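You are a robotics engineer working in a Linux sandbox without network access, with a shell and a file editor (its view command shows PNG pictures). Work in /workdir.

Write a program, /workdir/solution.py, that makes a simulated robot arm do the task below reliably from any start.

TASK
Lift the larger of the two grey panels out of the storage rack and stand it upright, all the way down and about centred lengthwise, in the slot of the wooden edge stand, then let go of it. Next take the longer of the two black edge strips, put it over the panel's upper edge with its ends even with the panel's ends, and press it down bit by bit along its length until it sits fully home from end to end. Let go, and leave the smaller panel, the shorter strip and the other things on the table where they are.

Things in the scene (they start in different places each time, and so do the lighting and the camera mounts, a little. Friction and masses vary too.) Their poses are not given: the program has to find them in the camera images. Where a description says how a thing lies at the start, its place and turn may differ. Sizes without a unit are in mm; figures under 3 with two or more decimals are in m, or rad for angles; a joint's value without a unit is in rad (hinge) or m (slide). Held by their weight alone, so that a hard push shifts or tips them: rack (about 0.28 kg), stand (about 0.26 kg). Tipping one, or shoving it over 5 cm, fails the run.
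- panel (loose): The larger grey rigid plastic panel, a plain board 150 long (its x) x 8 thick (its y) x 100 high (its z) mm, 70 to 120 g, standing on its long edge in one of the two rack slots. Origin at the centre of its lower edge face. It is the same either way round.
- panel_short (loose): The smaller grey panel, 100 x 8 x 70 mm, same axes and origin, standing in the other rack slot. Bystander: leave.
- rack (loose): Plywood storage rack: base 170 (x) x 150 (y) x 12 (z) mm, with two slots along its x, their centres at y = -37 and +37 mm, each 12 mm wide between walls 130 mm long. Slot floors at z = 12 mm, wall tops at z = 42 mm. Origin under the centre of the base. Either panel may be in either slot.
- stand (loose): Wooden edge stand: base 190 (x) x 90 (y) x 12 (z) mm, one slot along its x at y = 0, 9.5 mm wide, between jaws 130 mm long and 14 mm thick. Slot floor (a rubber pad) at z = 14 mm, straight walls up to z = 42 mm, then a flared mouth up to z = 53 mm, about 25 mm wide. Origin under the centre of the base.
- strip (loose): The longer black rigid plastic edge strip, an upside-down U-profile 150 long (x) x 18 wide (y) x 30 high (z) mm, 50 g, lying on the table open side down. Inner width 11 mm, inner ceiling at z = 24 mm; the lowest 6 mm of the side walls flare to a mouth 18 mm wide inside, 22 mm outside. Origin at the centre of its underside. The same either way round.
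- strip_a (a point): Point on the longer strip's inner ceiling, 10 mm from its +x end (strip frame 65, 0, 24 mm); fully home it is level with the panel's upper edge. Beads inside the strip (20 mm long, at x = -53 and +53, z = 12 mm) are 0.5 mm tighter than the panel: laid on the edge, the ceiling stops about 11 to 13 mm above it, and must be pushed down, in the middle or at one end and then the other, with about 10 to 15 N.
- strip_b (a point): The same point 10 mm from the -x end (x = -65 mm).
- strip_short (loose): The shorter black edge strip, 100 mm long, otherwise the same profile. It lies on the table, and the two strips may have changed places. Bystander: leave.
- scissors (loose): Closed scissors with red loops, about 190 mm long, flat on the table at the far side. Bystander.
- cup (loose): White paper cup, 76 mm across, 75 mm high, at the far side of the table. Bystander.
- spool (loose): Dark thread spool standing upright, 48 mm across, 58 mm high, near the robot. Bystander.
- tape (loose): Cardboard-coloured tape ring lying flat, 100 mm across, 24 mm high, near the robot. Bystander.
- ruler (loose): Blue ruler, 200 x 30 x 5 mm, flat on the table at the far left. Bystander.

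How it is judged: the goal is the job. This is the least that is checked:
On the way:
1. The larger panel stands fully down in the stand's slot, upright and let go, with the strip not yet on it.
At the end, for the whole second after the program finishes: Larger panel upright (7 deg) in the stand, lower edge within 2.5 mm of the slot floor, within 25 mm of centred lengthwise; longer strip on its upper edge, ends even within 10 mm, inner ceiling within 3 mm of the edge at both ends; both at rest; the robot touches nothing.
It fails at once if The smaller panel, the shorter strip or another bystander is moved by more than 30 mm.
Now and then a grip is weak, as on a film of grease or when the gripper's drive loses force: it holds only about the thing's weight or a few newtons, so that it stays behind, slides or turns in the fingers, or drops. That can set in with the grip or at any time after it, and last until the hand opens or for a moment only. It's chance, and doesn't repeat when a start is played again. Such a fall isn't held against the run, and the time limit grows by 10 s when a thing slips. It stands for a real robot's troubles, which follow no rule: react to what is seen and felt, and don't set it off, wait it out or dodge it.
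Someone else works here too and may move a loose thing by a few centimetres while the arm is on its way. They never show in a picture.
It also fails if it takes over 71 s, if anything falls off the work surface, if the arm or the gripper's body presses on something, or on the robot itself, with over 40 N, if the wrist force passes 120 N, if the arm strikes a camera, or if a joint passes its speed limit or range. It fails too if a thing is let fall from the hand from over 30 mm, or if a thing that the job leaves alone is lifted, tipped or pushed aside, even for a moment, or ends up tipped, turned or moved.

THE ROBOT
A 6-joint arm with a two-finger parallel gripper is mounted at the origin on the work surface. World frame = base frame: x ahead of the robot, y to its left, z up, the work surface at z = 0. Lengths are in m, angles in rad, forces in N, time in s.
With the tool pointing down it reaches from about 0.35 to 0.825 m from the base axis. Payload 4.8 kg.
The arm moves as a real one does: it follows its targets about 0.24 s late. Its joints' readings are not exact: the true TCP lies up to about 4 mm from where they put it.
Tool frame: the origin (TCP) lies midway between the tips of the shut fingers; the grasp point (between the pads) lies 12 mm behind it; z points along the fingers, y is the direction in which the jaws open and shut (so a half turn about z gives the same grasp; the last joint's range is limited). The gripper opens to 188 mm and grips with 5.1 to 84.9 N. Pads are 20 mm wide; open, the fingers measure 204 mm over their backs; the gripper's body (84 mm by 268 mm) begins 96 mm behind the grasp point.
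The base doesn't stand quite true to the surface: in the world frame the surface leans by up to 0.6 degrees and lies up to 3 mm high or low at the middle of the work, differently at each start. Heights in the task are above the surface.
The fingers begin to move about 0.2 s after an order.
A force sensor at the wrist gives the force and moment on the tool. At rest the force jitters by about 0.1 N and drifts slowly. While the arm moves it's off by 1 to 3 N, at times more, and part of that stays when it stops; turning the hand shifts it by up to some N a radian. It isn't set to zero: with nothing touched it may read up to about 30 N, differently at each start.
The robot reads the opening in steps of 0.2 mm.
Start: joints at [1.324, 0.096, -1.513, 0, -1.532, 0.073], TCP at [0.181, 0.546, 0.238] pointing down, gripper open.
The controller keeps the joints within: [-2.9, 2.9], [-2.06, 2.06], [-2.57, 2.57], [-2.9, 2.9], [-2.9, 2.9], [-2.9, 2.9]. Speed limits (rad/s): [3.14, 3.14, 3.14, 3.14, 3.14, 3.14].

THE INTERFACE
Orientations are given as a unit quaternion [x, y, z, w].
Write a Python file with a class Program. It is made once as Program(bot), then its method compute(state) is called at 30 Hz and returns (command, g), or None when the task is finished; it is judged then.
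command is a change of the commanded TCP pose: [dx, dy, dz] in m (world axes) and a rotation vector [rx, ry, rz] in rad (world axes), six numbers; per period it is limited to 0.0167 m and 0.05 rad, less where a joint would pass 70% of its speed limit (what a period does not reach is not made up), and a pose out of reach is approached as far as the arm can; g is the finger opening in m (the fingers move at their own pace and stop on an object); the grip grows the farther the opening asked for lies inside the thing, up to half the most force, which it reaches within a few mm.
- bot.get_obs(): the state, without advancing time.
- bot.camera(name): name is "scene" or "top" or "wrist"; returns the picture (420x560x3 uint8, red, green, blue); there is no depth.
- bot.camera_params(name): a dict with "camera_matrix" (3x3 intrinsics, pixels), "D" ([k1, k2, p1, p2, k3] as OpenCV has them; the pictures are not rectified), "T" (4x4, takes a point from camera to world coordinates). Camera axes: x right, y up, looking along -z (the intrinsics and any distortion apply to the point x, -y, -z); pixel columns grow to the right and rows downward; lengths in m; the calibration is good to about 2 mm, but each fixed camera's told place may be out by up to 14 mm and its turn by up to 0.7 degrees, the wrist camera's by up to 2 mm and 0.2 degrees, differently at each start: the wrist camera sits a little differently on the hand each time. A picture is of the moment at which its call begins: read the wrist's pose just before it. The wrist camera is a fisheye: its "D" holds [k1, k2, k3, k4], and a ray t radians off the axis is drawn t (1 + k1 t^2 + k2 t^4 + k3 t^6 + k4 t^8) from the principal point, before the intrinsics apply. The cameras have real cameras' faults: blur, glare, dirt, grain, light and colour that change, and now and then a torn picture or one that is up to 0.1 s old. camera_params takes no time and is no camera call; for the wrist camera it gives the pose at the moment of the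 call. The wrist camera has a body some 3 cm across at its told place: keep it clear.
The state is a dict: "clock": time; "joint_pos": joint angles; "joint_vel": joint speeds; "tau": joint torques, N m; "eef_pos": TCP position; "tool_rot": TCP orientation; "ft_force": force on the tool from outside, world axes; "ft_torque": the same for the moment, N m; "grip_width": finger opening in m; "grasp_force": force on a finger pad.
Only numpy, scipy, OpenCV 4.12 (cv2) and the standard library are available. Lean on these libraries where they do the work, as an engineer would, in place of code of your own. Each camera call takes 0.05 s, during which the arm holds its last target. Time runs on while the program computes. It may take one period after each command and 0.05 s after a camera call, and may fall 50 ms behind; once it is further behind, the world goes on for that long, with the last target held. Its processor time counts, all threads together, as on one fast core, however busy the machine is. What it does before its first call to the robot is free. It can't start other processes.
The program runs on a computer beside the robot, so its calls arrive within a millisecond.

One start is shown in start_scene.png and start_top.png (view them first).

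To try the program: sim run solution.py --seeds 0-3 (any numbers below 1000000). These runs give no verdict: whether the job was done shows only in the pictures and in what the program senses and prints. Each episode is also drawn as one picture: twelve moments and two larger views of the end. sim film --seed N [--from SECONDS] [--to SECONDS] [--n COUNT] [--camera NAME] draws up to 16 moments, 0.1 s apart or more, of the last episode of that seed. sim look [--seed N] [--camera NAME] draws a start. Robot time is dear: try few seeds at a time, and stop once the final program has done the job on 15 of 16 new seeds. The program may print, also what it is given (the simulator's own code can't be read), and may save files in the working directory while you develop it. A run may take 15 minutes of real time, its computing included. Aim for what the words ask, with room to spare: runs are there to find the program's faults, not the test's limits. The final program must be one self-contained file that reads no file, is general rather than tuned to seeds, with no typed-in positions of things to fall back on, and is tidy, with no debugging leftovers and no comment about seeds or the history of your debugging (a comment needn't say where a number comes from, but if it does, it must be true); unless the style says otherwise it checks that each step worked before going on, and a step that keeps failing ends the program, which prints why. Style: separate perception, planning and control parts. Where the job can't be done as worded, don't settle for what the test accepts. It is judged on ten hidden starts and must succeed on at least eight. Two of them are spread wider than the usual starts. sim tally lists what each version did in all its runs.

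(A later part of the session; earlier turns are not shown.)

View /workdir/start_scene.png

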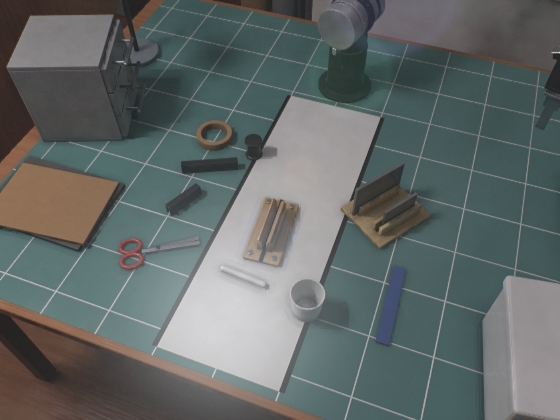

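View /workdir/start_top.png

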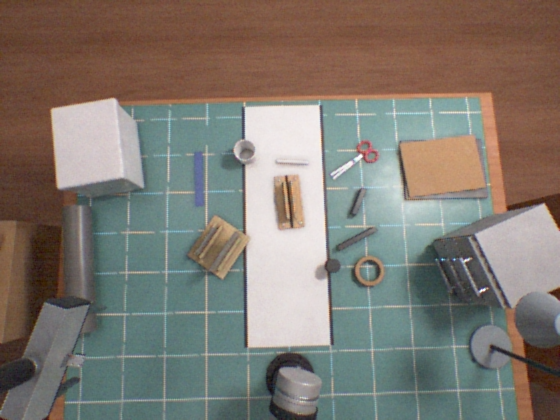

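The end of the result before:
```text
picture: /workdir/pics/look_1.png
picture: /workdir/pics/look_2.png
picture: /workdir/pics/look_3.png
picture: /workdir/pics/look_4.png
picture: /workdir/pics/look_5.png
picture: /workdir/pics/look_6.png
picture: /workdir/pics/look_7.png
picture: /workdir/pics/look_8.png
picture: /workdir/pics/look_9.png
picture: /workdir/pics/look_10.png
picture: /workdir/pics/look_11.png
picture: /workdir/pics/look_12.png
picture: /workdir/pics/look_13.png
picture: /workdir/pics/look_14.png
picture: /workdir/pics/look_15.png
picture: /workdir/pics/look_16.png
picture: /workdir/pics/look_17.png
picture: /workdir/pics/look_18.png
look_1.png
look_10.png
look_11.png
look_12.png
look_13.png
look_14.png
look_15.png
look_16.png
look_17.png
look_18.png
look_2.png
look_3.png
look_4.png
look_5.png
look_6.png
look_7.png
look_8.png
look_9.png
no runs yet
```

```bash
cd /workdir; mkdir -p dev; python3 -c "
import cv2,numpy as np
for k,n in enumerate(['top','scene','wrist']):
    ims=[cv2.imread(f'pics/look_{3*s+k+1}.png') for s in range(6)]
    print(ims[0].shape)
    cv2.imwrite(f'dev/m_{n}.png',np.vstack([np.hstack(ims[:3]),np.hstack(ims[3:])]))
"
```

View /workdir/dev/m_top.png

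View /workdir/dev/m_scene.png

View /workdir/dev/m_wrist.png

```text
(420, 560, 3)
(420, 560, 3)
(420, 560, 3)
```

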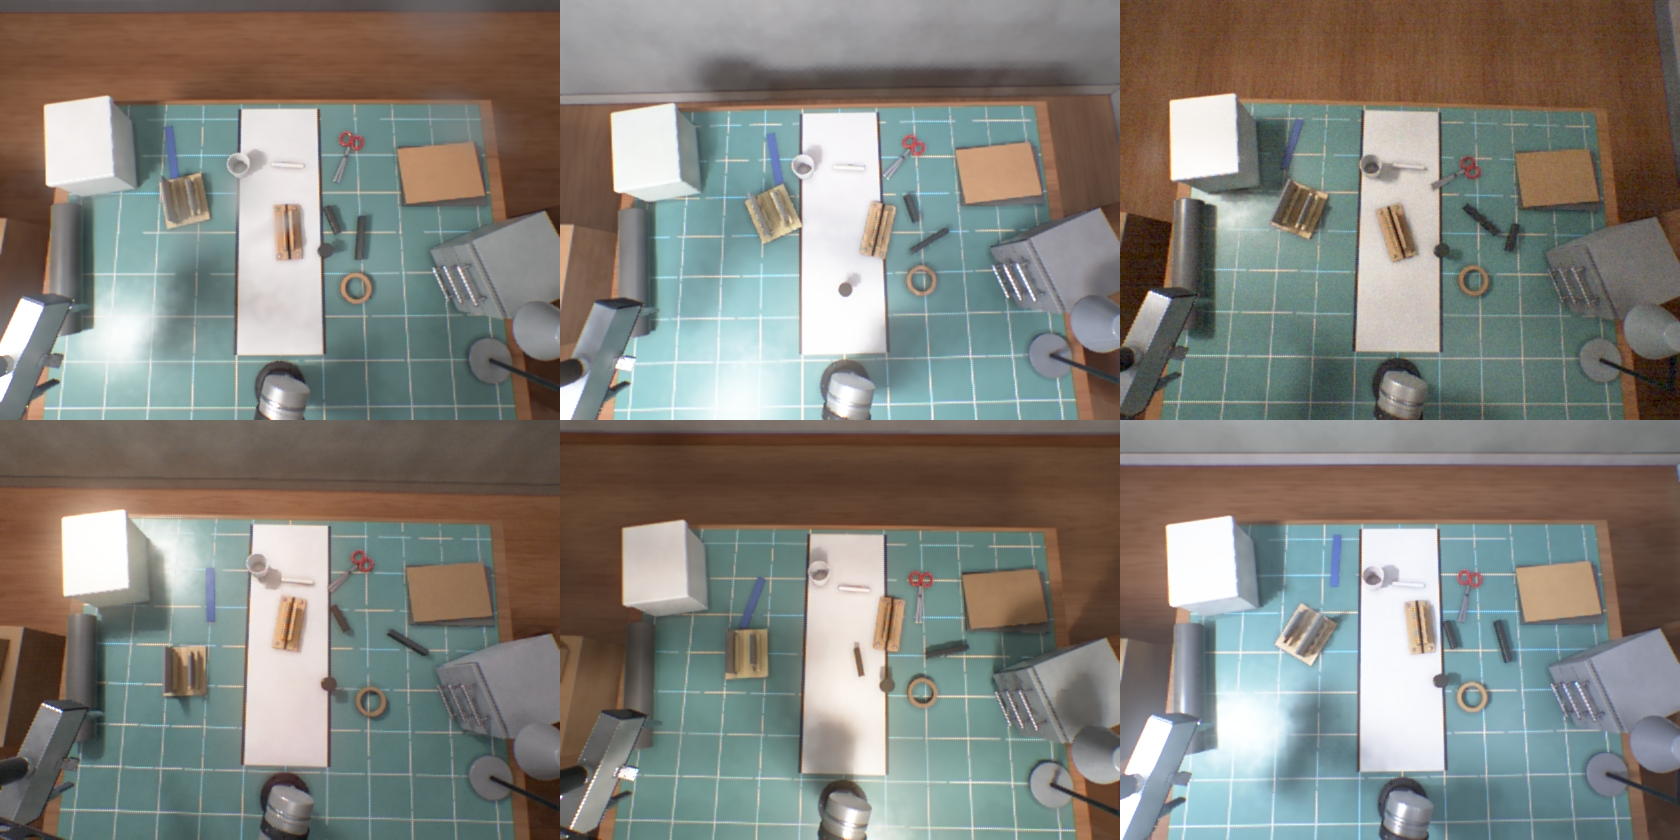

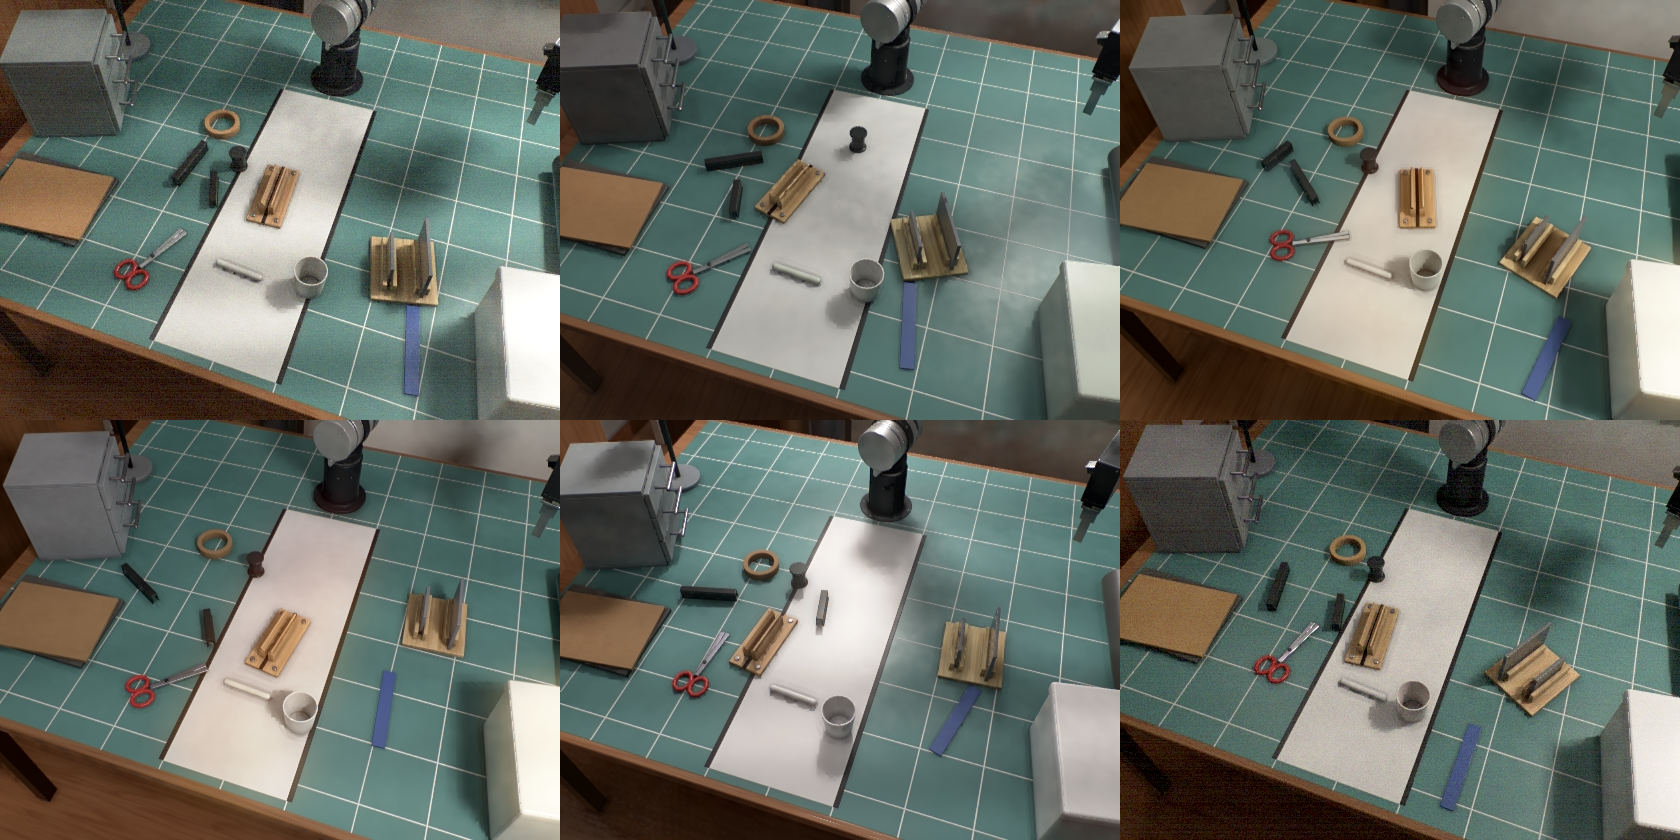

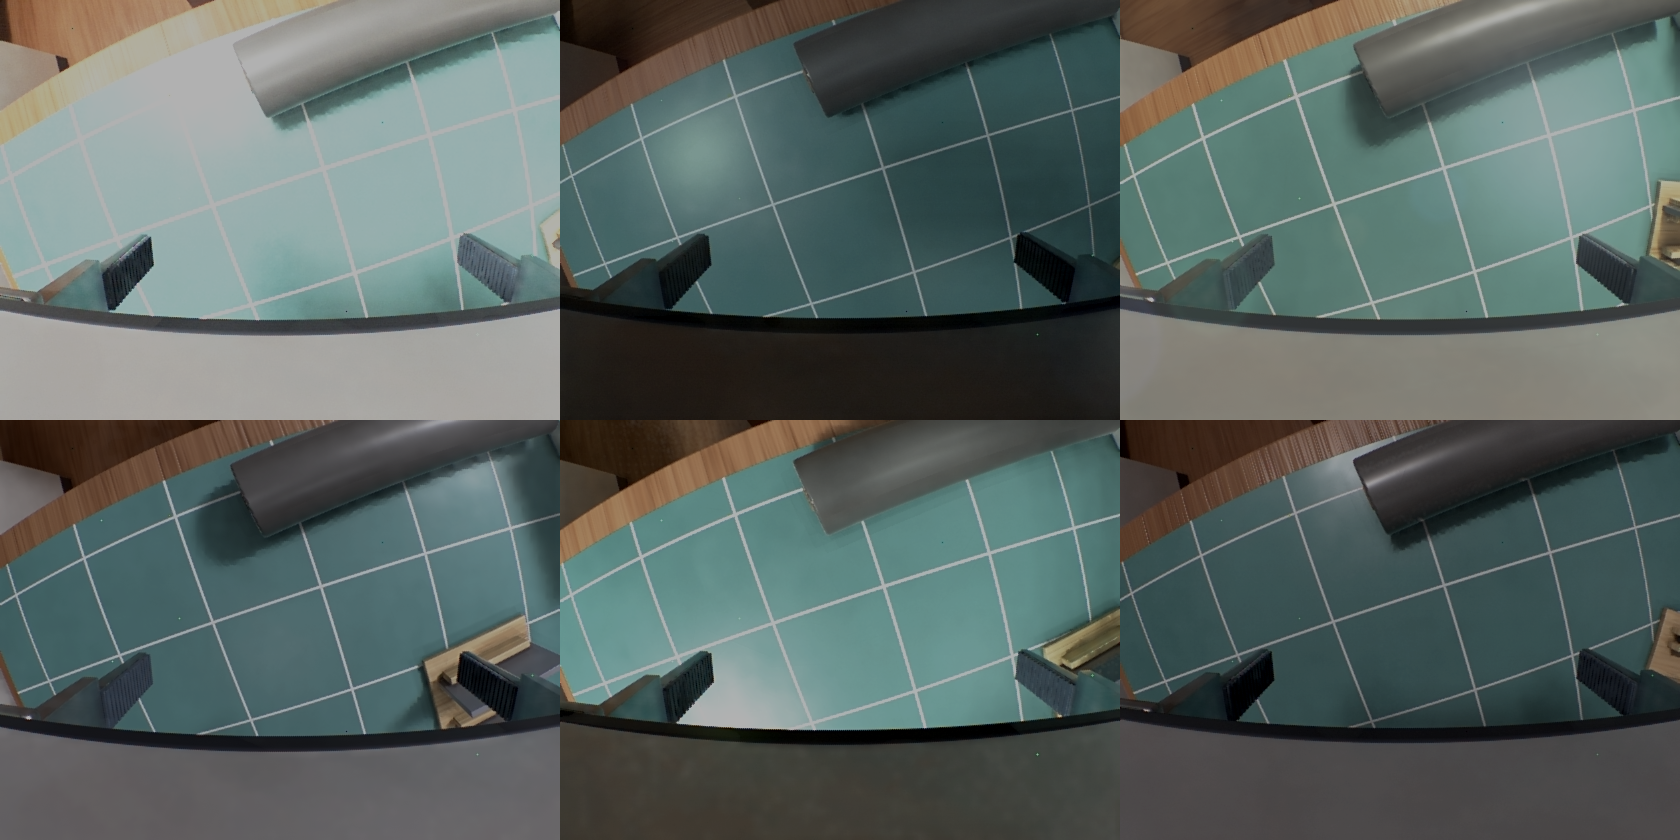

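```bash
cd /workdir; cat > dev/p0.py <<'E'
import numpy as np, pickle, time
np.set_printoptions(precision=4,suppress=True)
class Program:
    def __init__(s,bot):
        s.bot=bot
        o=bot.get_obs(); print(o)
        d={'obs':o}
        for c in ['top','scene','wrist']:
            p=bot.camera_params(c); print(c,p); d[c]=(p,bot.camera(c))
        pickle.dump(d,open('dev/p0.pkl','wb'))
    def compute(s,st):
        print(st['clock'])
        return None
E
sim run dev/p0.py --seeds 0
```

```text
seed 0: ran (1.45 s)
  peaks (forces smoothed over 0.04 s; joint_speed as a share of its limit): {'wrist_N': 0.06, 'joint_speed': 0.0}
  printed:
    {'clock': 0.0, 'joint_pos': array([ 1.3236,  0.0965, -1.5132,  0.0046, -1.5281,  0.0732]), 'joint_vel': array([ 0.0015, -0.0012, -0.001 , -0.0008, -0.0022,  0.0004]), 'tau': array([ -0.0193, -34.9322,  25.7502,  -1.2233,  -0.0124,   0.0027]), 'eef_pos': array([0.1796, 0.5476, 0.2381]), 'tool_rot': array([ 0.8109,  0.5852, -0.    , -0.003 ]), 'ft_force': array([  8.3328,  16.1837, -27.1184]), 'ft_torque': array([ 0.4038, -0.5048, -0.1763]), 'grasp_force': 0.0, 'grip_width': 0.18821200000000002}
    top {'camera_matrix': array([[341.2937,   0.    , 281.1888],
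           [  0.    , 340.9525, 210.3487],
           [  0.    ,   0.    ,   1.    ]]), 'D': array([-0.0533,  0.0613,  0.0001,  0.0002, -0.0203]), 'T': array([[-0.013 ,  0.9838, -0.1787,  0.3722],
           [-0.9999, -0.0136, -0.002 , -0.0093],
           [-0.0044,  0.1786,  0.9839,  1.1764],
           [ 0.    ,  0.    ,  0.    ,  1.    ]])}
    scene {'camera_matrix': array([[539.5833,   0.    , 279.5   ],
           [  0.    , 539.5833, 209.5   ],
           [  0.    ,   0.    ,   1.    ]]), 'D': array([0., 0., 0., 0., 0.]), 'T': array([[-0.3249, -0.7521,  0.5734,  1.314 ],
           [ 0.9456, -0.2699,  0.1818,  0.2549],
           [ 0.018 ,  0.6013,  0.7988,  1.1115],
           [ 0.    ,  0.    ,  0.    ,  1.    ]])}
    wrist {'camera_matrix': array([[366.8875,   0.    , 279.5   ],
           [  0.    , 366.625 , 209.5   ],
           [  0.    ,   0.    ,   1.    ]]), 'D': array([-0.012,  0.   ,  0.   ,  0.   ]), 'T': array([[ 0.9491,  0.3073,  0.0688,  0.1842],
           [-0.3149,  0.9288,  0.1955,  0.615 ],
           [-0.0038, -0.2073,  0.9783,  0.4407],
           [ 0.    ,  0.    ,  0.    ,  1.    ]])}
    0.15
1 run
```

```bash
cd /workdir; mkdir -p dev/looks; for s in 0 1 2 3 4 5; do cp pics/look_$((3*s+1)).png dev/looks/top_$s.png; cp pics/look_$((3*s+2)).png dev/looks/scene_$s.png; done
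time (for s in $(seq 6 29); do for c in top scene; do f=$(sim look --seed $s --camera $c | awk '{print $2}'); cp $f dev/looks/${c}_$s.png; done; done); sim tally
python3 -c "
import cv2,numpy as np
ims=[cv2.imread(f'dev/looks/top_{s}.png')[110:330,130:460] for s in range(6,30)]
cv2.imwrite('dev/m.png',np.vstack([np.hstack(ims[i:i+4]) for i in range(0,24,4)]))
"
```

View /workdir/dev/m.png

```text
version 1, dev/p0.py: 1 runs, on seeds 0; peak wrist force 0 N, highest fall 0 mm, largest shift of a thing to be left alone 0 mm
The program as it stands hasn't run.

real	1m25.523s
user	0m1.695s
sys	0m0.468s
```

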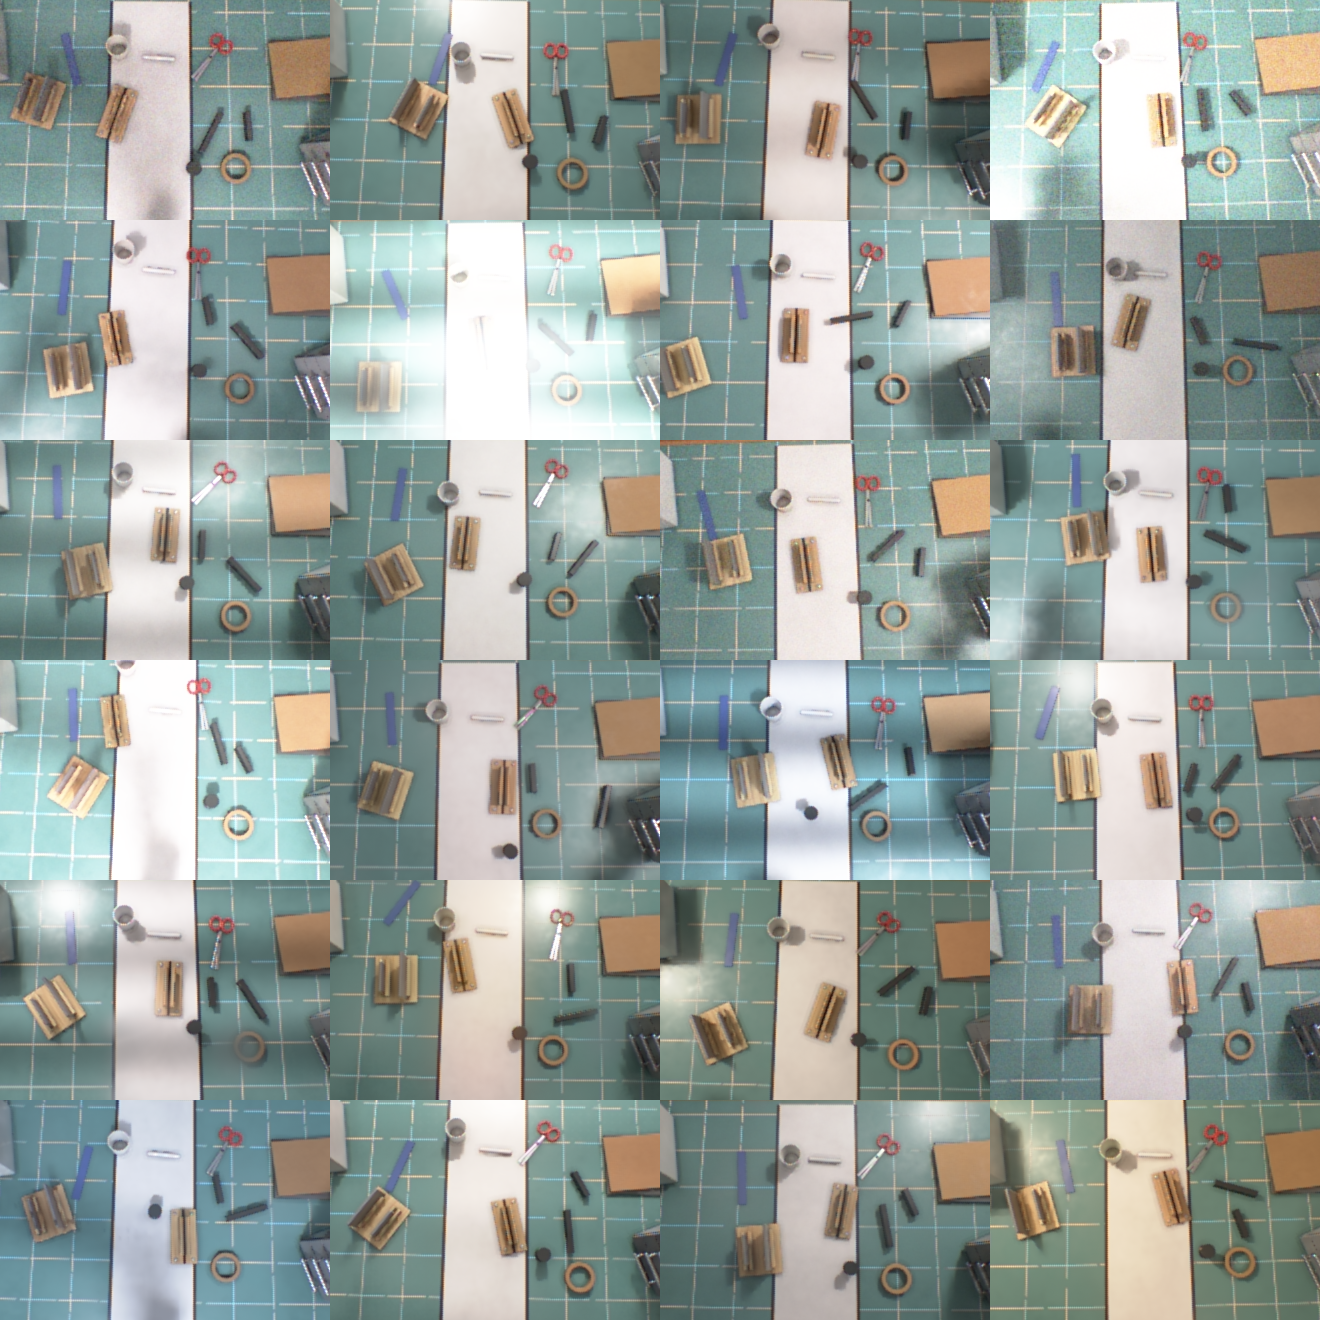

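```bash
cd /workdir; mkdir -p dev/data; cat > dev/p1.py <<'E'
import numpy as np, pickle, time, os
from scipy.spatial.transform import Rotation as R
def down(y): return R.from_euler('z',y)*R.from_euler('x',np.pi)
class Program:
    def __init__(s,bot):
        s.bot=bot; s.pics=[]; s.log=[]; s.g=0.188
        o=bot.get_obs(); s.p=o['eef_pos'].copy(); s.r=R.from_quat(o['tool_rot'])
        s.gen=s.run()
    def snap(s,c):
        o=s.bot.get_obs(); p=s.bot.camera_params(c); s.pics.append((c,p,s.bot.camera(c),o))
    def move(s,p,yaw,T):
        n=int(T*30); dp=np.array(p)-s.p; dr=(down(yaw)*s.r.inv()).as_rotvec()
        u=np.linspace(0,1,n+1); u=u*u*(3-2*u)
        for k in np.diff(u): yield np.r_[dp*k,dr*k]
        s.p=np.array(p,float); s.r=down(yaw)
        for i in range(15): yield np.zeros(6)
    def run(s):
        for c in ['top','scene','wrist']: s.snap(c)
        s.g=0.06
        yield from s.move([0.52,0.26,0.19],0,1.7); s.snap('wrist')
        yield from s.move([0.55,0.0,0.19],0,0.9); s.snap('wrist')
        s.g=0.0
        yield from s.move([0.55,-0.22,0.16],0,0.9); s.snap('wrist')
        k=len([f for f in os.listdir('dev/data') if f.startswith('sv')])
        pickle.dump((s.pics,s.log),open('dev/data/sv_%d.pkl'%int(abs(s.pics[0][1]['T'][0,3])*1e6),'wb'))
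        print(int(abs(s.pics[0][1]['T'][0,3])*1e6))
    def compute(s,st):
        c=next(s.gen,None)
        if c is None: return None
        s.log.append((st,c,s.g))
        return c,s.g
E
sim run dev/p1.py --seeds 0,2,9,11,18,20; ls dev/data
```

```text
seed 0: ran (6.6 s)
  peaks (forces smoothed over 0.04 s; joint_speed as a share of its limit): {'wrist_N': 3.87, 'joint_speed': 0.23}
  printed:
    372208
seed 2: ran (6.6 s)
  peaks (forces smoothed over 0.04 s; joint_speed as a share of its limit): {'wrist_N': 3.87, 'joint_speed': 0.23}; upsets: ['stand was moved 19 mm at 3.3 s']
  printed:
    360933
seed 9: ran (6.6 s)
  peaks (forces smoothed over 0.04 s; joint_speed as a share of its limit): {'wrist_N': 3.94, 'joint_speed': 0.23}; upsets: ['stand was moved 22 mm at 4.3 s']
  printed:
    372240
seed 11: ran (6.6 s)
  peaks (forces smoothed over 0.04 s; joint_speed as a share of its limit): {'wrist_N': 3.96, 'joint_speed': 0.23}
  printed:
    346694
seed 18: ran (6.6 s)
  peaks (forces smoothed over 0.04 s; joint_speed as a share of its limit): {'wrist_N': 4.04, 'joint_speed': 0.23}
  printed:
    361745
seed 20: ran (6.6 s)
  peaks (forces smoothed over 0.04 s; joint_speed as a share of its limit): {'wrist_N': 3.97, 'joint_speed': 0.23}; upsets: ['stand was moved 26 mm at 3.2 s']
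  printed:
    374191
seed 0 drawn, picture: /workdir/pics/film_7_0.png
seed 2 drawn, picture: /workdir/pics/film_7_2.png
seed 9 drawn, picture: /workdir/pics/film_7_9.png
seed 11 drawn, picture: /workdir/pics/film_7_11.png
seed 18 drawn, picture: /workdir/pics/film_7_18.png
seed 20 drawn, picture: /workdir/pics/film_7_20.png
6 run
sv_346694.pkl
sv_360933.pkl
sv_361745.pkl
sv_372208.pkl
sv_372240.pkl
sv_374191.pkl
```

```bash
cd /workdir/dev/data; mv sv_372208.pkl sv0.pkl; mv sv_360933.pkl sv2.pkl; mv sv_372240.pkl sv9.pkl; mv sv_346694.pkl sv11.pkl; mv sv_361745.pkl sv18.pkl; mv sv_374191.pkl sv20.pkl; cd ../..
python3 -c "
import cv2,numpy as np,pickle
from scipy.spatial.transform import Rotation as R
np.set_printoptions(precision=4,suppress=True,linewidth=200)
rows=[]
for s in [0,2,9,11,18,20]:
    pics,log=pickle.load(open(f'dev/data/sv{s}.pkl','rb'))
    rows.append(np.hstack([p[2][...,::-1] for p in pics[3:]]))
    for c,p,im,o in pics[2:4]:
        r=R.from_quat(o['tool_rot']); print(s,r.inv().apply(p['T'][:3,3]-o['eef_pos']),(r.inv()*R.from_matrix(p['T'][:3,:3])).as_euler('xyz',degrees=True),p['camera_matrix'][0,0],p['D'],o['eef_pos'])
cv2.imwrite('dev/m.png',np.vstack(rows[:3]));cv2.imwrite('dev/m2.png',np.vstack(rows[3:]))
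p=log[0][0]['eef_pos'].copy()
for st,c,g in log[::3]: print(round(st['clock'],3),st['eef_pos'],st['ft_force'],round(st['grip_width'],4),g,round(st['grasp_force'],1))
"
```

View /workdir/dev/m.png

View /workdir/dev/m2.png

```text
0 [ 0.0661 -0.018  -0.2022] [167.8358   0.0621  89.9831] 366.8875 [-0.012  0.     0.     0.   ] [0.1796 0.5476 0.2382]
0 [ 0.0661 -0.018  -0.2022] [167.8352   0.0618  89.9847] 366.8875 [-0.012  0.     0.     0.   ] [0.5204 0.2586 0.1906]
2 [ 0.0661 -0.0179 -0.2022] [167.8374   0.0611  89.9845] 366.8875 [-0.012  0.     0.     0.   ] [0.1798 0.5473 0.2382]
2 [ 0.0661 -0.018  -0.2022] [167.8372   0.0606  89.9833] 366.8875 [-0.012  0.     0.     0.   ] [0.5203 0.2588 0.1906]
9 [ 0.0661 -0.018  -0.2022] [167.8363   0.0609  89.983 ] 366.8875 [-0.012  0.     0.     0.   ] [0.179  0.5477 0.2354]
9 [ 0.0661 -0.018  -0.2022] [167.8367   0.0605  89.984 ] 366.8875 [-0.012  0.     0.     0.   ] [0.5212 0.2585 0.1933]
11 [ 0.0661 -0.0179 -0.2022] [167.8364   0.06    89.9847] 366.8875 [-0.012  0.     0.     0.   ] [0.1801 0.5472 0.2354]
11 [ 0.0661 -0.018  -0.2022] [167.8364   0.061   89.9838] 366.8875 [-0.012  0.     0.     0.   ] [0.5199 0.2591 0.1933]
18 [ 0.0661 -0.018  -0.2022] [167.8374   0.0614  89.9826] 366.8875 [-0.012  0.     0.     0.   ] [0.181  0.5471 0.2354]
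18 [ 0.0661 -0.018  -0.2022] [167.8358   0.0616  89.9839] 366.8875 [-0.012  0.     0.     0.   ] [0.5189 0.2593 0.1933]
20 [ 0.0661 -0.018  -0.2022] [167.8363   0.0608  89.9829] 366.8875 [-0.012  0.     0.     0.   ] [0.1806 0.5472 0.2354]
20 [ 0.0661 -0.018  -0.2022] [167.8379   0.0603  89.9842] 366.8875 [-0.012  0.     0.     0.   ] [0.5194 0.2592 0.1932]
0.0 [0.1806 0.5472 0.2353] [17.9669 -3.7529  3.6225] 0.1882 0.06 0.0
0.25 [0.1806 0.5472 0.2354] [17.9749 -3.3698  3.9049] 0.1882 0.06 0.0
0.35 [0.1807 0.5472 0.2354] [17.9742 -3.0455  3.5907] 0.1882 0.06 0.0
0.45 [0.1827 0.5453 0.2372] [17.3556 -2.8534  4.1702] 0.1732 0.06 0.0
0.55 [0.192  0.5365 0.2367] [17.1702 -3.5737  3.2344] 0.1502 0.06 0.0
0.65 [0.2065 0.5245 0.235 ] [16.9357 -3.771   4.7626] 0.126 0.06 0.0
0.75 [0.2251 0.5094 0.2328] [16.8723 -2.8101  2.6839] 0.1019 0.06 0.0
0.85 [0.2472 0.4915 0.2301] [16.0278 -3.0206  3.8003] 0.0776 0.06 0.0
0.95 [0.2723 0.471  0.227 ] [16.9891 -4.1126  3.9859] 0.0625 0.06 0.0
1.05 [0.2995 0.4486 0.2234] [19.6398 -2.6766  4.0652] 0.0603 0.06 0.0
1.15 [0.3282 0.4249 0.2196] [18.6349 -3.9923  3.6783] 0.0601 0.06 0.0
1.25 [0.3573 0.4005 0.2161] [17.9989 -1.8077  2.1262] 0.0599 0.06 0.0
1.35 [0.3864 0.3761 0.2146] [19.5844 -4.3906  4.6062] 0.0599 0.06 0.0
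1.45 [0.4128 0.3506 0.2084] [18.8623 -4.6165  2.9958] 0.0599 0.06 0.0
1.55 [0.4395 0.3269 0.2046] [18.7691 -3.7468  2.7907] 0.0599 0.06 0.0
1.65 [0.4639 0.3048 0.2015] [19.6637 -4.6856  1.5934] 0.0599 0.06 0.0
1.75 [0.4835 0.2875 0.1988] [19.3362 -4.0539  3.9   ] 0.0599 0.06 0.0
1.85 [0.4988 0.2738 0.1967] [19.636  -3.0917  3.7095] 0.0599 0.06 0.0
1.95 [0.5092 0.265  0.1952] [20.6178 -3.8817  3.126 ] 0.0599 0.06 0.0
2.05 [0.515  0.2611 0.1942] [19.841  -4.0493  4.0316] 0.0599 0.06 0.0
2.15 [0.5176 0.2597 0.1937] [19.4215 -4.276   3.8857] 0.0599 0.06 0.0
2.25 [0.5189 0.2593 0.1934] [19.2298 -4.191   4.0782] 0.0599 0.06 0.0
2.35 [0.5194 0.2592 0.1932] [18.8597 -4.27    3.7945] 0.0599 0.06 0.0
2.5 [0.5198 0.259  0.1931] [18.7905 -3.9937  3.7284] 0.0599 0.06 0.0
2.6 [0.5205 0.2576 0.1931] [18.2871 -3.9282  3.7931] 0.0599 0.06 0.0
2.7 [0.5213 0.2506 0.1927] [18.6523 -0.2067  4.2299] 0.0599 0.06 0.0
2.8 [0.525  0.2277 0.1928] [18.7962 -0.8465  4.3925] 0.0599 0.06 0.0
2.9 [0.5295 0.1974 0.193 ] [20.3312 -2.1136  4.8811] 0.0599 0.06 0.0
3.0 [0.5347 0.1608 0.1932] [19.4946 -3.5619  4.403 ] 0.0599 0.06 0.0
3.1 [0.54   0.1215 0.1933] [20.428  -4.3586  4.3795] 0.0599 0.06 0.0
3.2 [0.5448 0.0824 0.1933] [19.1488 -4.0193  3.42  ] 0.0599 0.06 0.0
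3.3 [0.5487 0.0443 0.1934] [20.6445 -8.9755  4.1909] 0.0599 0.06 0.0
3.4 [0.5501 0.021  0.1933] [19.8366 -8.6934  4.0294] 0.0599 0.06 0.0
3.5 [0.5505 0.0079 0.1933] [18.4917 -5.6139  3.5916] 0.0599 0.06 0.0
3.6 [0.5507 0.002  0.1934] [19.8773 -4.6055  4.0762] 0.0599 0.06 0.0
3.7 [ 0.5507 -0.0003  0.1934] [19.4179 -4.4191  4.2487] 0.0599 0.06 0.0
3.8 [ 0.5506 -0.0008  0.1933] [19.4798 -4.2957  4.0308] 0.0599 0.0 0.0
3.95 [ 0.5506 -0.0011  0.1932] [19.0457 -4.2149  4.3661] 0.0599 0.0 0.0
4.05 [ 0.5506 -0.0026  0.1929] [19.6265 -3.3812  3.7504] 0.0599 0.0 0.0
4.15 [ 0.5507 -0.0075  0.1919] [19.2702  0.0894  3.1205] 0.0449 0.0 0.0
4.25 [ 0.5511 -0.0268  0.1912] [19.5593 -2.9636  3.9812] 0.0219 0.0 0.0
4.35 [ 0.5514 -0.0525  0.1882] [19.7191 -1.8872  2.7231] 0.0036 0.0 0.0
4.45 [ 0.55   -0.0832  0.1819] [19.7524 -3.6769  2.965 ] 0.0004 0.0 0.0
4.55 [ 0.5501 -0.1163  0.1769] [19.8926 -1.0527  5.14  ] 0.0004 0.0 0.0
4.65 [ 0.5501 -0.1489  0.1725] [19.3536 -2.7     3.4236] 0.0004 0.0 0.0
4.75 [ 0.5486 -0.1805  0.1687] [19.485  -4.4665  3.7909] 0.0004 0.0 0.0
4.85 [ 0.548  -0.2004  0.1658] [18.8295 -6.4662  3.6144] 0.0004 0.0 0.0
4.95 [ 0.5483 -0.2117  0.1644] [19.1082 -3.7015  3.6585] 0.0004 0.0 0.0
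5.05 [ 0.549  -0.2169  0.1638] [19.0988 -4.6789  4.0724] 0.0004 0.0 0.0
5.15 [ 0.5496 -0.2191  0.1635] [19.5872 -4.2342  3.6933] 0.0004 0.0 0.0
```

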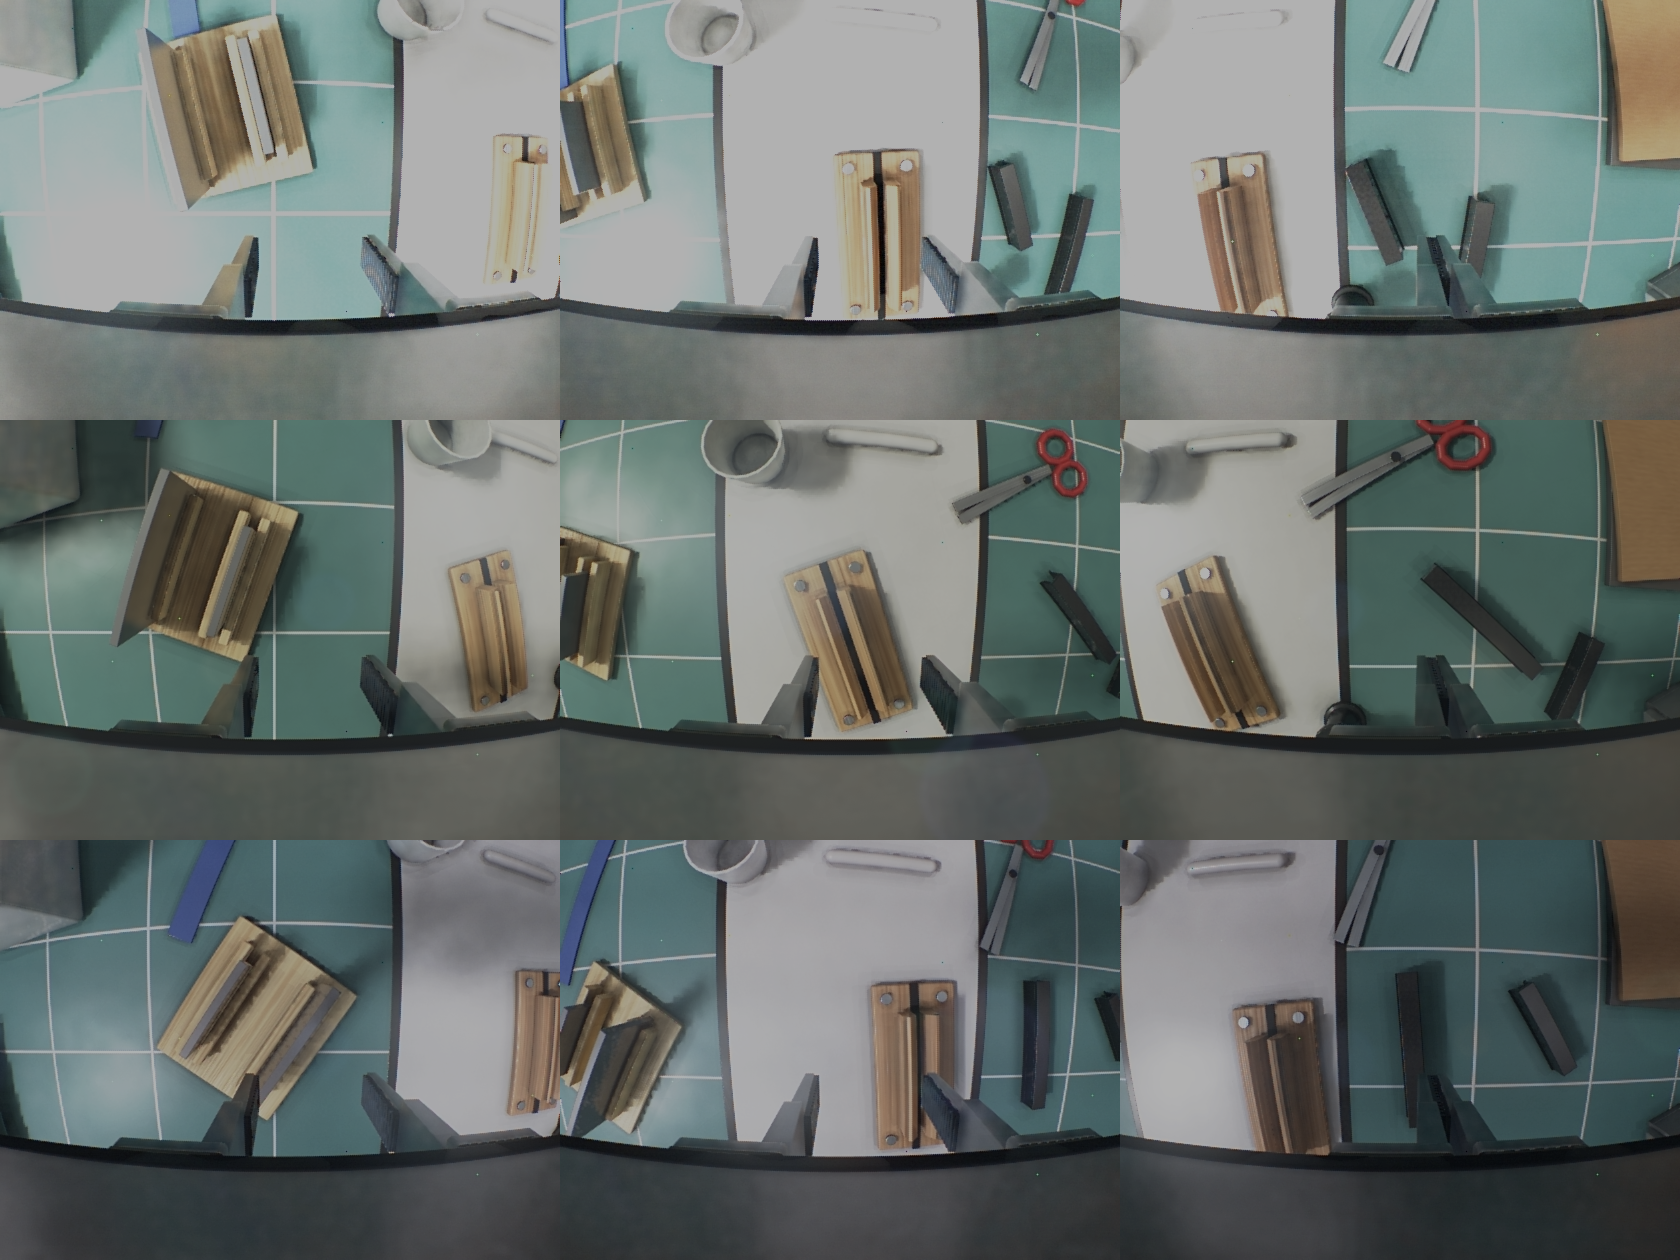

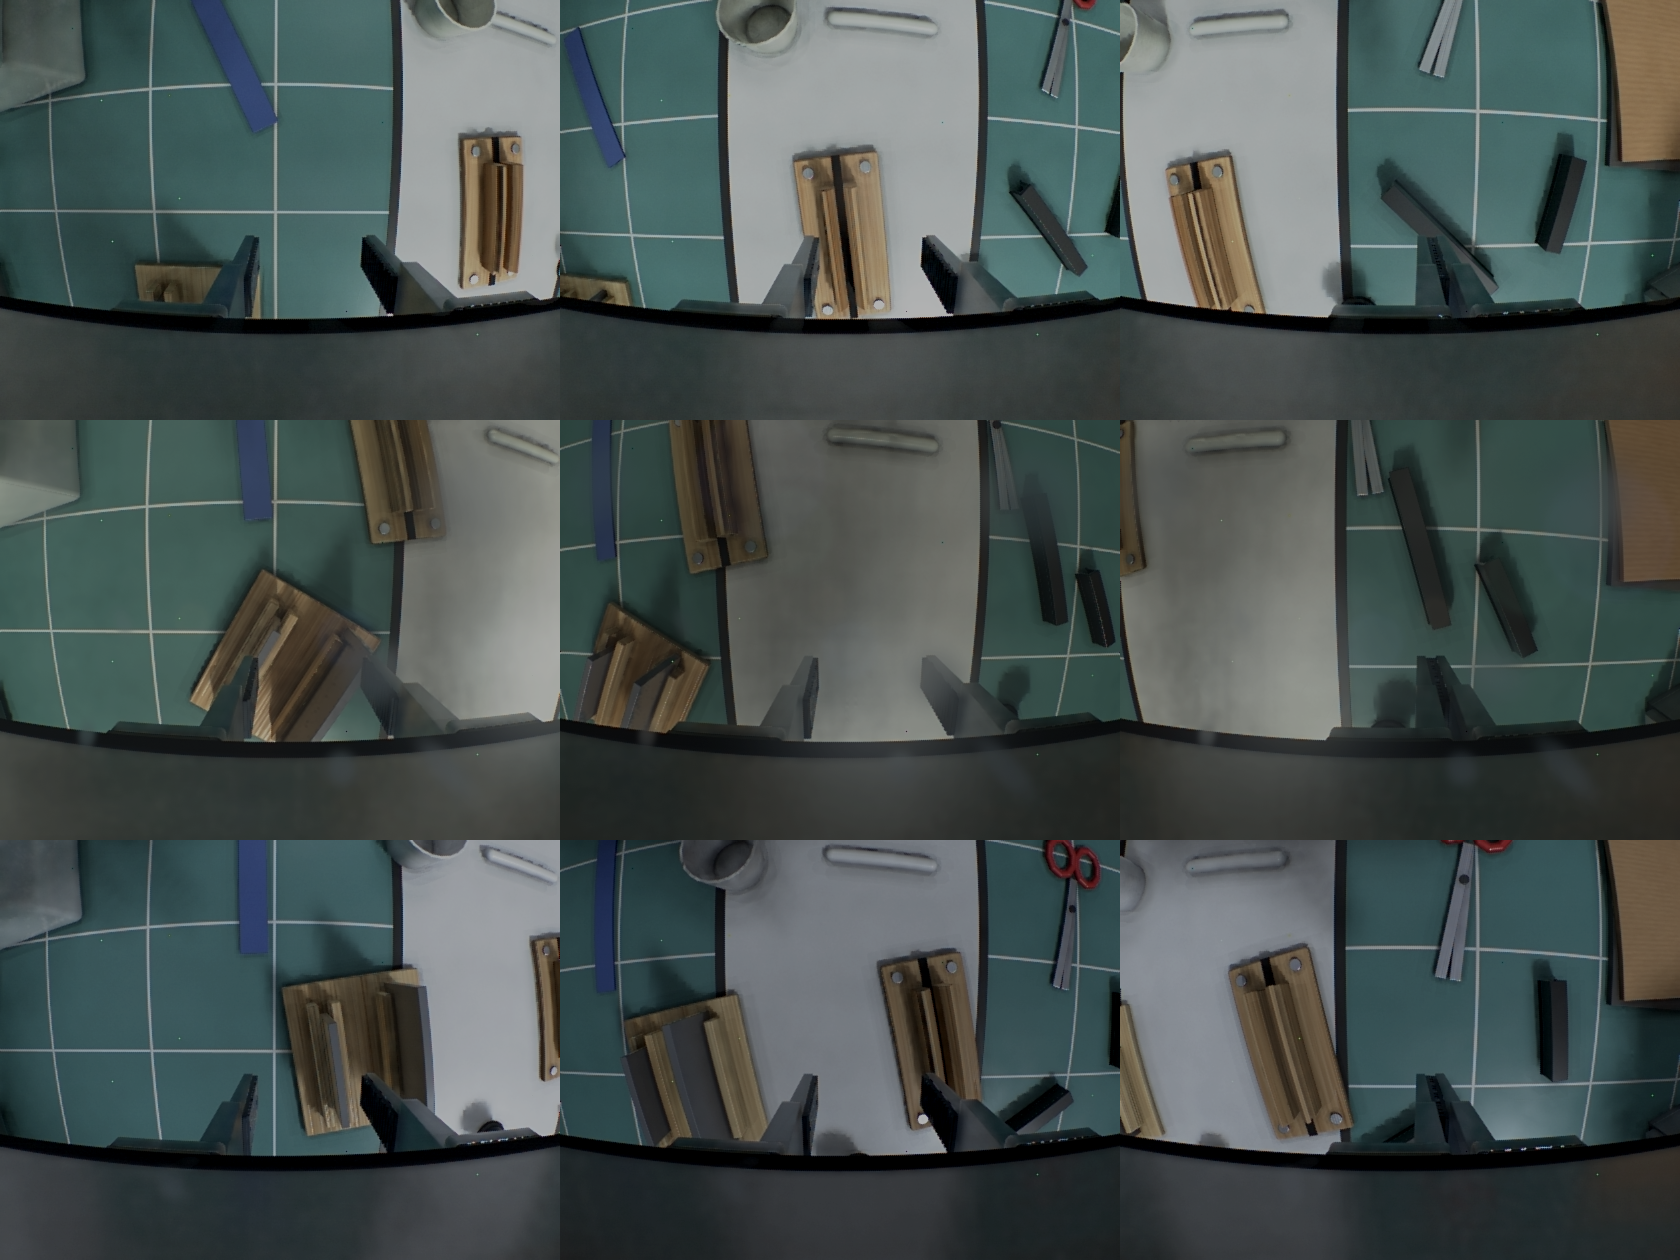

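```bash
cd /workdir; cat > dev/p2.py <<'E'
import numpy as np, pickle, time, os
from scipy.spatial.transform import Rotation as R
def down(y): return R.from_euler('z',y)*R.from_euler('x',np.pi)
class Program:
    def __init__(s,bot):
        s.bot=bot; s.pics=[]; s.log=[]; s.g=0.188
        o=bot.get_obs(); s.p=o['eef_pos'].copy(); s.r=R.from_quat(o['tool_rot'])
        s.gen=s.run()
    def snap(s,c):
        o=s.bot.get_obs(); p=s.bot.camera_params(c); s.pics.append((c,p,s.bot.camera(c),o,s.p.copy()))
    def move(s,p,yaw,T,w=20):
        n=int(T*30); dp=np.array(p)-s.p; dr=(down(yaw)*s.r.inv()).as_rotvec()
        u=np.linspace(0,1,n+1); u=u*u*(3-2*u)
        for k in np.diff(u): yield np.r_[dp*k,dr*k]
        s.p=np.array(p,float); s.r=down(yaw)
        for i in range(w): yield np.zeros(6)
    def run(s):
        s.g=0.188
        c=np.array([0.5,0.05,0.13])
        yield from s.move(c+[0,0,.07],0,1.9,0)
        yield from s.move(c,0,0.5); s.snap('wrist')
        for d in [(0,0,-.02),(.03,0,0),(-.03,0,0),(0,.03,0),(0,-.03,0),(0,0,.03)]:
            yield from s.move(c+d,0,0.4,5)
            yield from s.move(c,0,0.4); s.snap('wrist')
        # contact stiffness on the table with shut fingers
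        s.g=0
        yield from s.move([0.42,0.1,0.015],0,1.0)
        f0=s.st['ft_force'].copy()
        for i in range(120):
            if s.st['ft_force'][2]-f0[2]>6: break
            yield np.array([0,0,-0.0003,0,0,0])
        for i in range(25): yield np.zeros(6)
        for i in range(25): yield np.array([0,0,0.0003,0,0,0])
        pickle.dump((s.pics,s.log),open('dev/data/bl.pkl','wb'))
    def compute(s,st):
        s.st=st
        c=next(s.gen,None)
        if c is None: return None
        s.log.append((st,c,s.g))
        return c,s.g
E
sim run dev/p2.py --seeds 20
cat > dev/a2.py <<'E'
import cv2,numpy as np,pickle
np.set_printoptions(precision=4,suppress=True,linewidth=200)
pics,log=pickle.load(open('dev/data/bl.pkl','rb'))
g=[cv2.cvtColor(p[2],cv2.COLOR_RGB2GRAY)[20:290,100:460].astype('f4') for p in pics]
for p,a in zip(pics,g):
    W=np.eye(2,3,dtype='f4'); W[:,2]=0
    _,W=cv2.findTransformECC(g[0],a,W,cv2.MOTION_AFFINE,(3,100,1e-6),None,5)
    print((p[3]['eef_pos']-p[4])*1e3,(p[1]['T'][:3,3]-pics[0][1]['T'][:3,3])*1e3,(p[3]['joint_pos']-pics[0][3]['joint_pos'])*1e3,'px',W@[180,190,1]-[180,190],'scale',(np.sqrt(np.linalg.det(W[:,:2]))-1)*330)
p=log[0][0]['eef_pos'].copy()
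for i,(st,c,g) in enumerate(log):
    p=p+c[:3]
    if i>len(log)-90 and i%2: print(round(st['clock'],3),p*1e3,st['eef_pos']*1e3,st['ft_force'],st['ft_torque'])
E
python3 dev/a2.py
```

```text
seed 20: ran (18.75 s)
  peaks (forces smoothed over 0.04 s; joint_speed as a share of its limit): {'wrist_N': 14.32, 'joint_speed': 0.31}; upsets: ['stand was moved 26 mm at 8.9 s']
seed 20 drawn, picture: /workdir/pics/film_8_20.png
1 run
[ 0.3652 -1.3468  3.5028] [0. 0. 0.] [0. 0. 0. 0. 0. 0.] px [-0. -0.] scale 0.0
[ 0.1256 -1.4159  2.8772] [-0.0922 -0.0727 -0.6611] [-0.0662  0.3874 -0.8252  0.0244  0.5623  0.2091] px [-0.0987 -0.1157] scale 0.6362307
[ 0.1197 -1.443   3.1304] [-0.0196 -0.0579 -0.4314] [-0.1075  0.5978 -0.1387  0.0119 -0.3227 -0.0417] px [-0.1056 -0.1965] scale 0.51746607
[ 0.4256 -1.3765  3.1175] [-0.0527 -0.071  -0.3592] [-0.1012 -0.1798 -0.9091  0.0276  1.3276  0.1229] px [-0.0461  0.1844] scale 0.30487776
[ 0.3673 -2.4028  3.225 ] [ 0.1112 -0.9713 -0.3192] [-1.3767  0.3715 -0.2751 -0.9752  0.0948  0.6187] px [-7.719   7.8197] scale -12.180141
[-0.1574 -0.3509  3.037 ] [-0.3974  1.0751 -0.5189] [ 1.8802 -0.0735 -0.9258  0.373   0.118  -0.2199] px [-5.4738  6.8198] scale -12.573769
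[ 0.2603 -1.2699  3.362 ] [-0.0441 -0.0179 -0.1367] [-0.0871  0.0224 -0.2095  0.386   0.0708 -0.0104] px [-6.4211  7.4182] scale -12.6691065
14.517 [420. 100.  15.] [421.9463  97.0996  20.1453] [19.0692 -3.7291  3.3205] [-0.1149 -0.1707  0.4241]
14.583 [420. 100.  15.] [421.4022  97.646   19.4219] [19.2405 -4.2712  3.4211] [-0.119  -0.1626  0.4237]
14.65 [420. 100.  15.] [421.0349  97.9603  18.9617] [19.1017 -4.2435  3.6696] [-0.128  -0.1705  0.4248]
14.717 [420. 100.  15.] [420.8008  98.161   18.6739] [19.0491 -4.0203  3.862 ] [-0.1211 -0.1678  0.4224]
14.783 [420. 100.  15.] [420.6454  98.2778  18.4965] [19.1118 -3.8755  3.843 ] [-0.1325 -0.1724  0.4146]
14.85 [420. 100.  15.] [420.5559  98.3362  18.3856] [19.0247 -4.1405  3.9914] [-0.1285 -0.1776  0.4177]
14.917 [420.  100.   14.4] [420.4553  98.3506  18.2909] [18.8699 -3.9646  3.6463] [-0.1211 -0.1809  0.4214]
14.983 [420.  100.   13.8] [420.449   98.3655  18.2441] [18.8202 -4.12    3.5519] [-0.1266 -0.1797  0.4222]
15.05 [420.  100.   13.2] [420.4671  98.4011  18.1479] [19.0588 -3.8725  3.7095] [-0.1189 -0.1735  0.4103]
15.117 [420.  100.   12.6] [420.5183  98.433   18.0007] [18.9722 -4.2678  3.7846] [-0.1292 -0.1758  0.4141]
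15.183 [420. 100.  12.] [420.6276  98.4648  17.8105] [18.8759 -4.2312  3.8381] [-0.13   -0.1711  0.4267]
15.25 [420.  100.   11.4] [420.7628  98.5148  17.6162] [19.1322 -4.4071  3.651 ] [-0.133  -0.1771  0.4239]
15.317 [420.  100.   10.8] [420.9181  98.5791  17.4067] [19.0319 -3.8847  3.763 ] [-0.1322 -0.1744  0.4236]
15.383 [420.  100.   10.2] [421.0566  98.6263  17.1577] [19.4746 -4.7156  4.0332] [-0.1527 -0.1806  0.4138]
15.45 [420.  100.    9.6] [421.1178  98.8724  16.6778] [19.5434 -3.8356  4.0673] [-0.1098 -0.2029  0.4176]
15.517 [420. 100.   9.] [420.8606  98.7999  15.7455] [18.9163 -3.8831  3.7064] [-0.1163 -0.1637  0.4199]
15.583 [420.  100.    8.4] [420.7155  98.7409  14.8411] [18.9794 -4.5024  3.7029] [-0.1189 -0.1768  0.4308]
15.65 [420.  100.    7.8] [420.5493  98.6797  13.9453] [19.381  -4.0733  3.4032] [-0.1325 -0.1799  0.4103]
15.717 [420.  100.    7.2] [420.5277  98.6702  13.5407] [18.8483 -3.5662  7.4598] [-0.0825 -0.1114  0.4258]
15.783 [420.  100.    6.9] [420.5593  98.6589  13.3594] [18.811  -3.8171 10.8842] [-0.0169 -0.1091  0.4334]
15.85 [420.  100.    6.9] [420.5591  98.6382  13.211 ] [18.5711 -3.6072 13.5079] [ 0.0395 -0.0925  0.4339]
15.917 [420.  100.    6.9] [420.5536  98.6299  13.0943] [18.3414 -3.4048 15.4405] [ 0.0653 -0.0865  0.4252]
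15.983 [420.  100.    6.9] [420.5606  98.6005  13.0179] [18.7596 -3.7032 16.6509] [ 0.0596 -0.1008  0.4411]
16.05 [420.  100.    6.9] [420.5704  98.583   12.9655] [18.3637 -3.4772 17.105 ] [ 0.0459 -0.1063  0.4312]
16.117 [420.  100.    6.9] [420.5763  98.582   12.9403] [18.492  -3.3988 17.71  ] [ 0.044  -0.1111  0.423 ]
16.183 [420.  100.    6.9] [420.5901  98.5855  12.9359] [18.7628 -3.4258 17.8684] [ 0.0501 -0.108   0.4409]
16.25 [420.  100.    6.9] [420.5702  98.576   12.9087] [18.6519 -3.4166 17.8966] [ 0.051  -0.0986  0.4377]
16.317 [420.  100.    6.9] [420.5874  98.5868  12.9151] [18.4754 -3.3183 17.9944] [ 0.0492 -0.1161  0.4233]
16.383 [420.  100.    6.9] [420.5866  98.5862  12.9167] [18.5721 -3.5581 18.2142] [ 0.0425 -0.1167  0.4289]
16.45 [420.  100.    6.9] [420.5824  98.5833  12.9088] [18.5307 -3.6739 18.354 ] [ 0.0517 -0.11    0.4346]
16.517 [420.  100.    6.9] [420.5738  98.5769  12.9008] [18.5446 -3.4938 18.0264] [ 0.0393 -0.1005  0.431 ]
16.583 [420.  100.    6.9] [420.5808  98.5808  12.9018] [18.6462 -3.6887 18.0924] [ 0.059  -0.1143  0.4349]
16.65 [420.  100.    7.5] [420.5754  98.585   12.9032] [18.7691 -3.5085 18.0532] [ 0.0419 -0.1131  0.4345]
16.717 [420.  100.    8.1] [420.574   98.5799  12.9042] [18.8058 -3.5055 18.2408] [ 0.0565 -0.1075  0.4328]
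16.783 [420.  100.    8.7] [420.5694  98.5768  12.8975] [18.6499 -3.6716 17.9468] [ 0.0484 -0.1059  0.4412]
16.85 [420.  100.    9.3] [420.5838  98.5942  12.9069] [18.6612 -3.2994 18.0471] [ 0.0514 -0.1116  0.4305]
16.917 [420.  100.    9.9] [420.5915  98.5904  12.9215] [18.6129 -3.526  18.1907] [ 0.0489 -0.1103  0.4321]
16.983 [420.  100.   10.5] [420.5712  98.581   12.8989] [18.4195 -3.5169 18.1572] [ 0.0488 -0.1145  0.4301]
17.05 [420.  100.   11.1] [420.5556  98.5712  12.9005] [18.6418 -3.3758 18.1592] [ 0.0702 -0.1656  0.436 ]
17.117 [420.  100.   11.7] [420.5658  98.5808  12.9116] [18.7115 -3.2629 17.8241] [ 0.0709 -0.1557  0.4342]
17.183 [420.  100.   12.3] [420.5527  98.574   12.8949] [18.8693 -3.591  17.7661] [ 0.0628 -0.1691  0.4301]
17.25 [420.  100.   12.9] [420.5728  98.5872  12.9126] [18.8704 -3.5212 17.7131] [ 0.0681 -0.1593  0.4309]
17.317 [420.  100.   13.5] [420.5722  98.5879  12.9437] [18.8634 -3.3924 16.5872] [ 0.0455 -0.1832  0.4328]
17.383 [420.  100.   14.1] [420.5796  98.5963  13.0673] [19.0476 -3.8964 14.6482] [-0.0059 -0.1815  0.4215]
```

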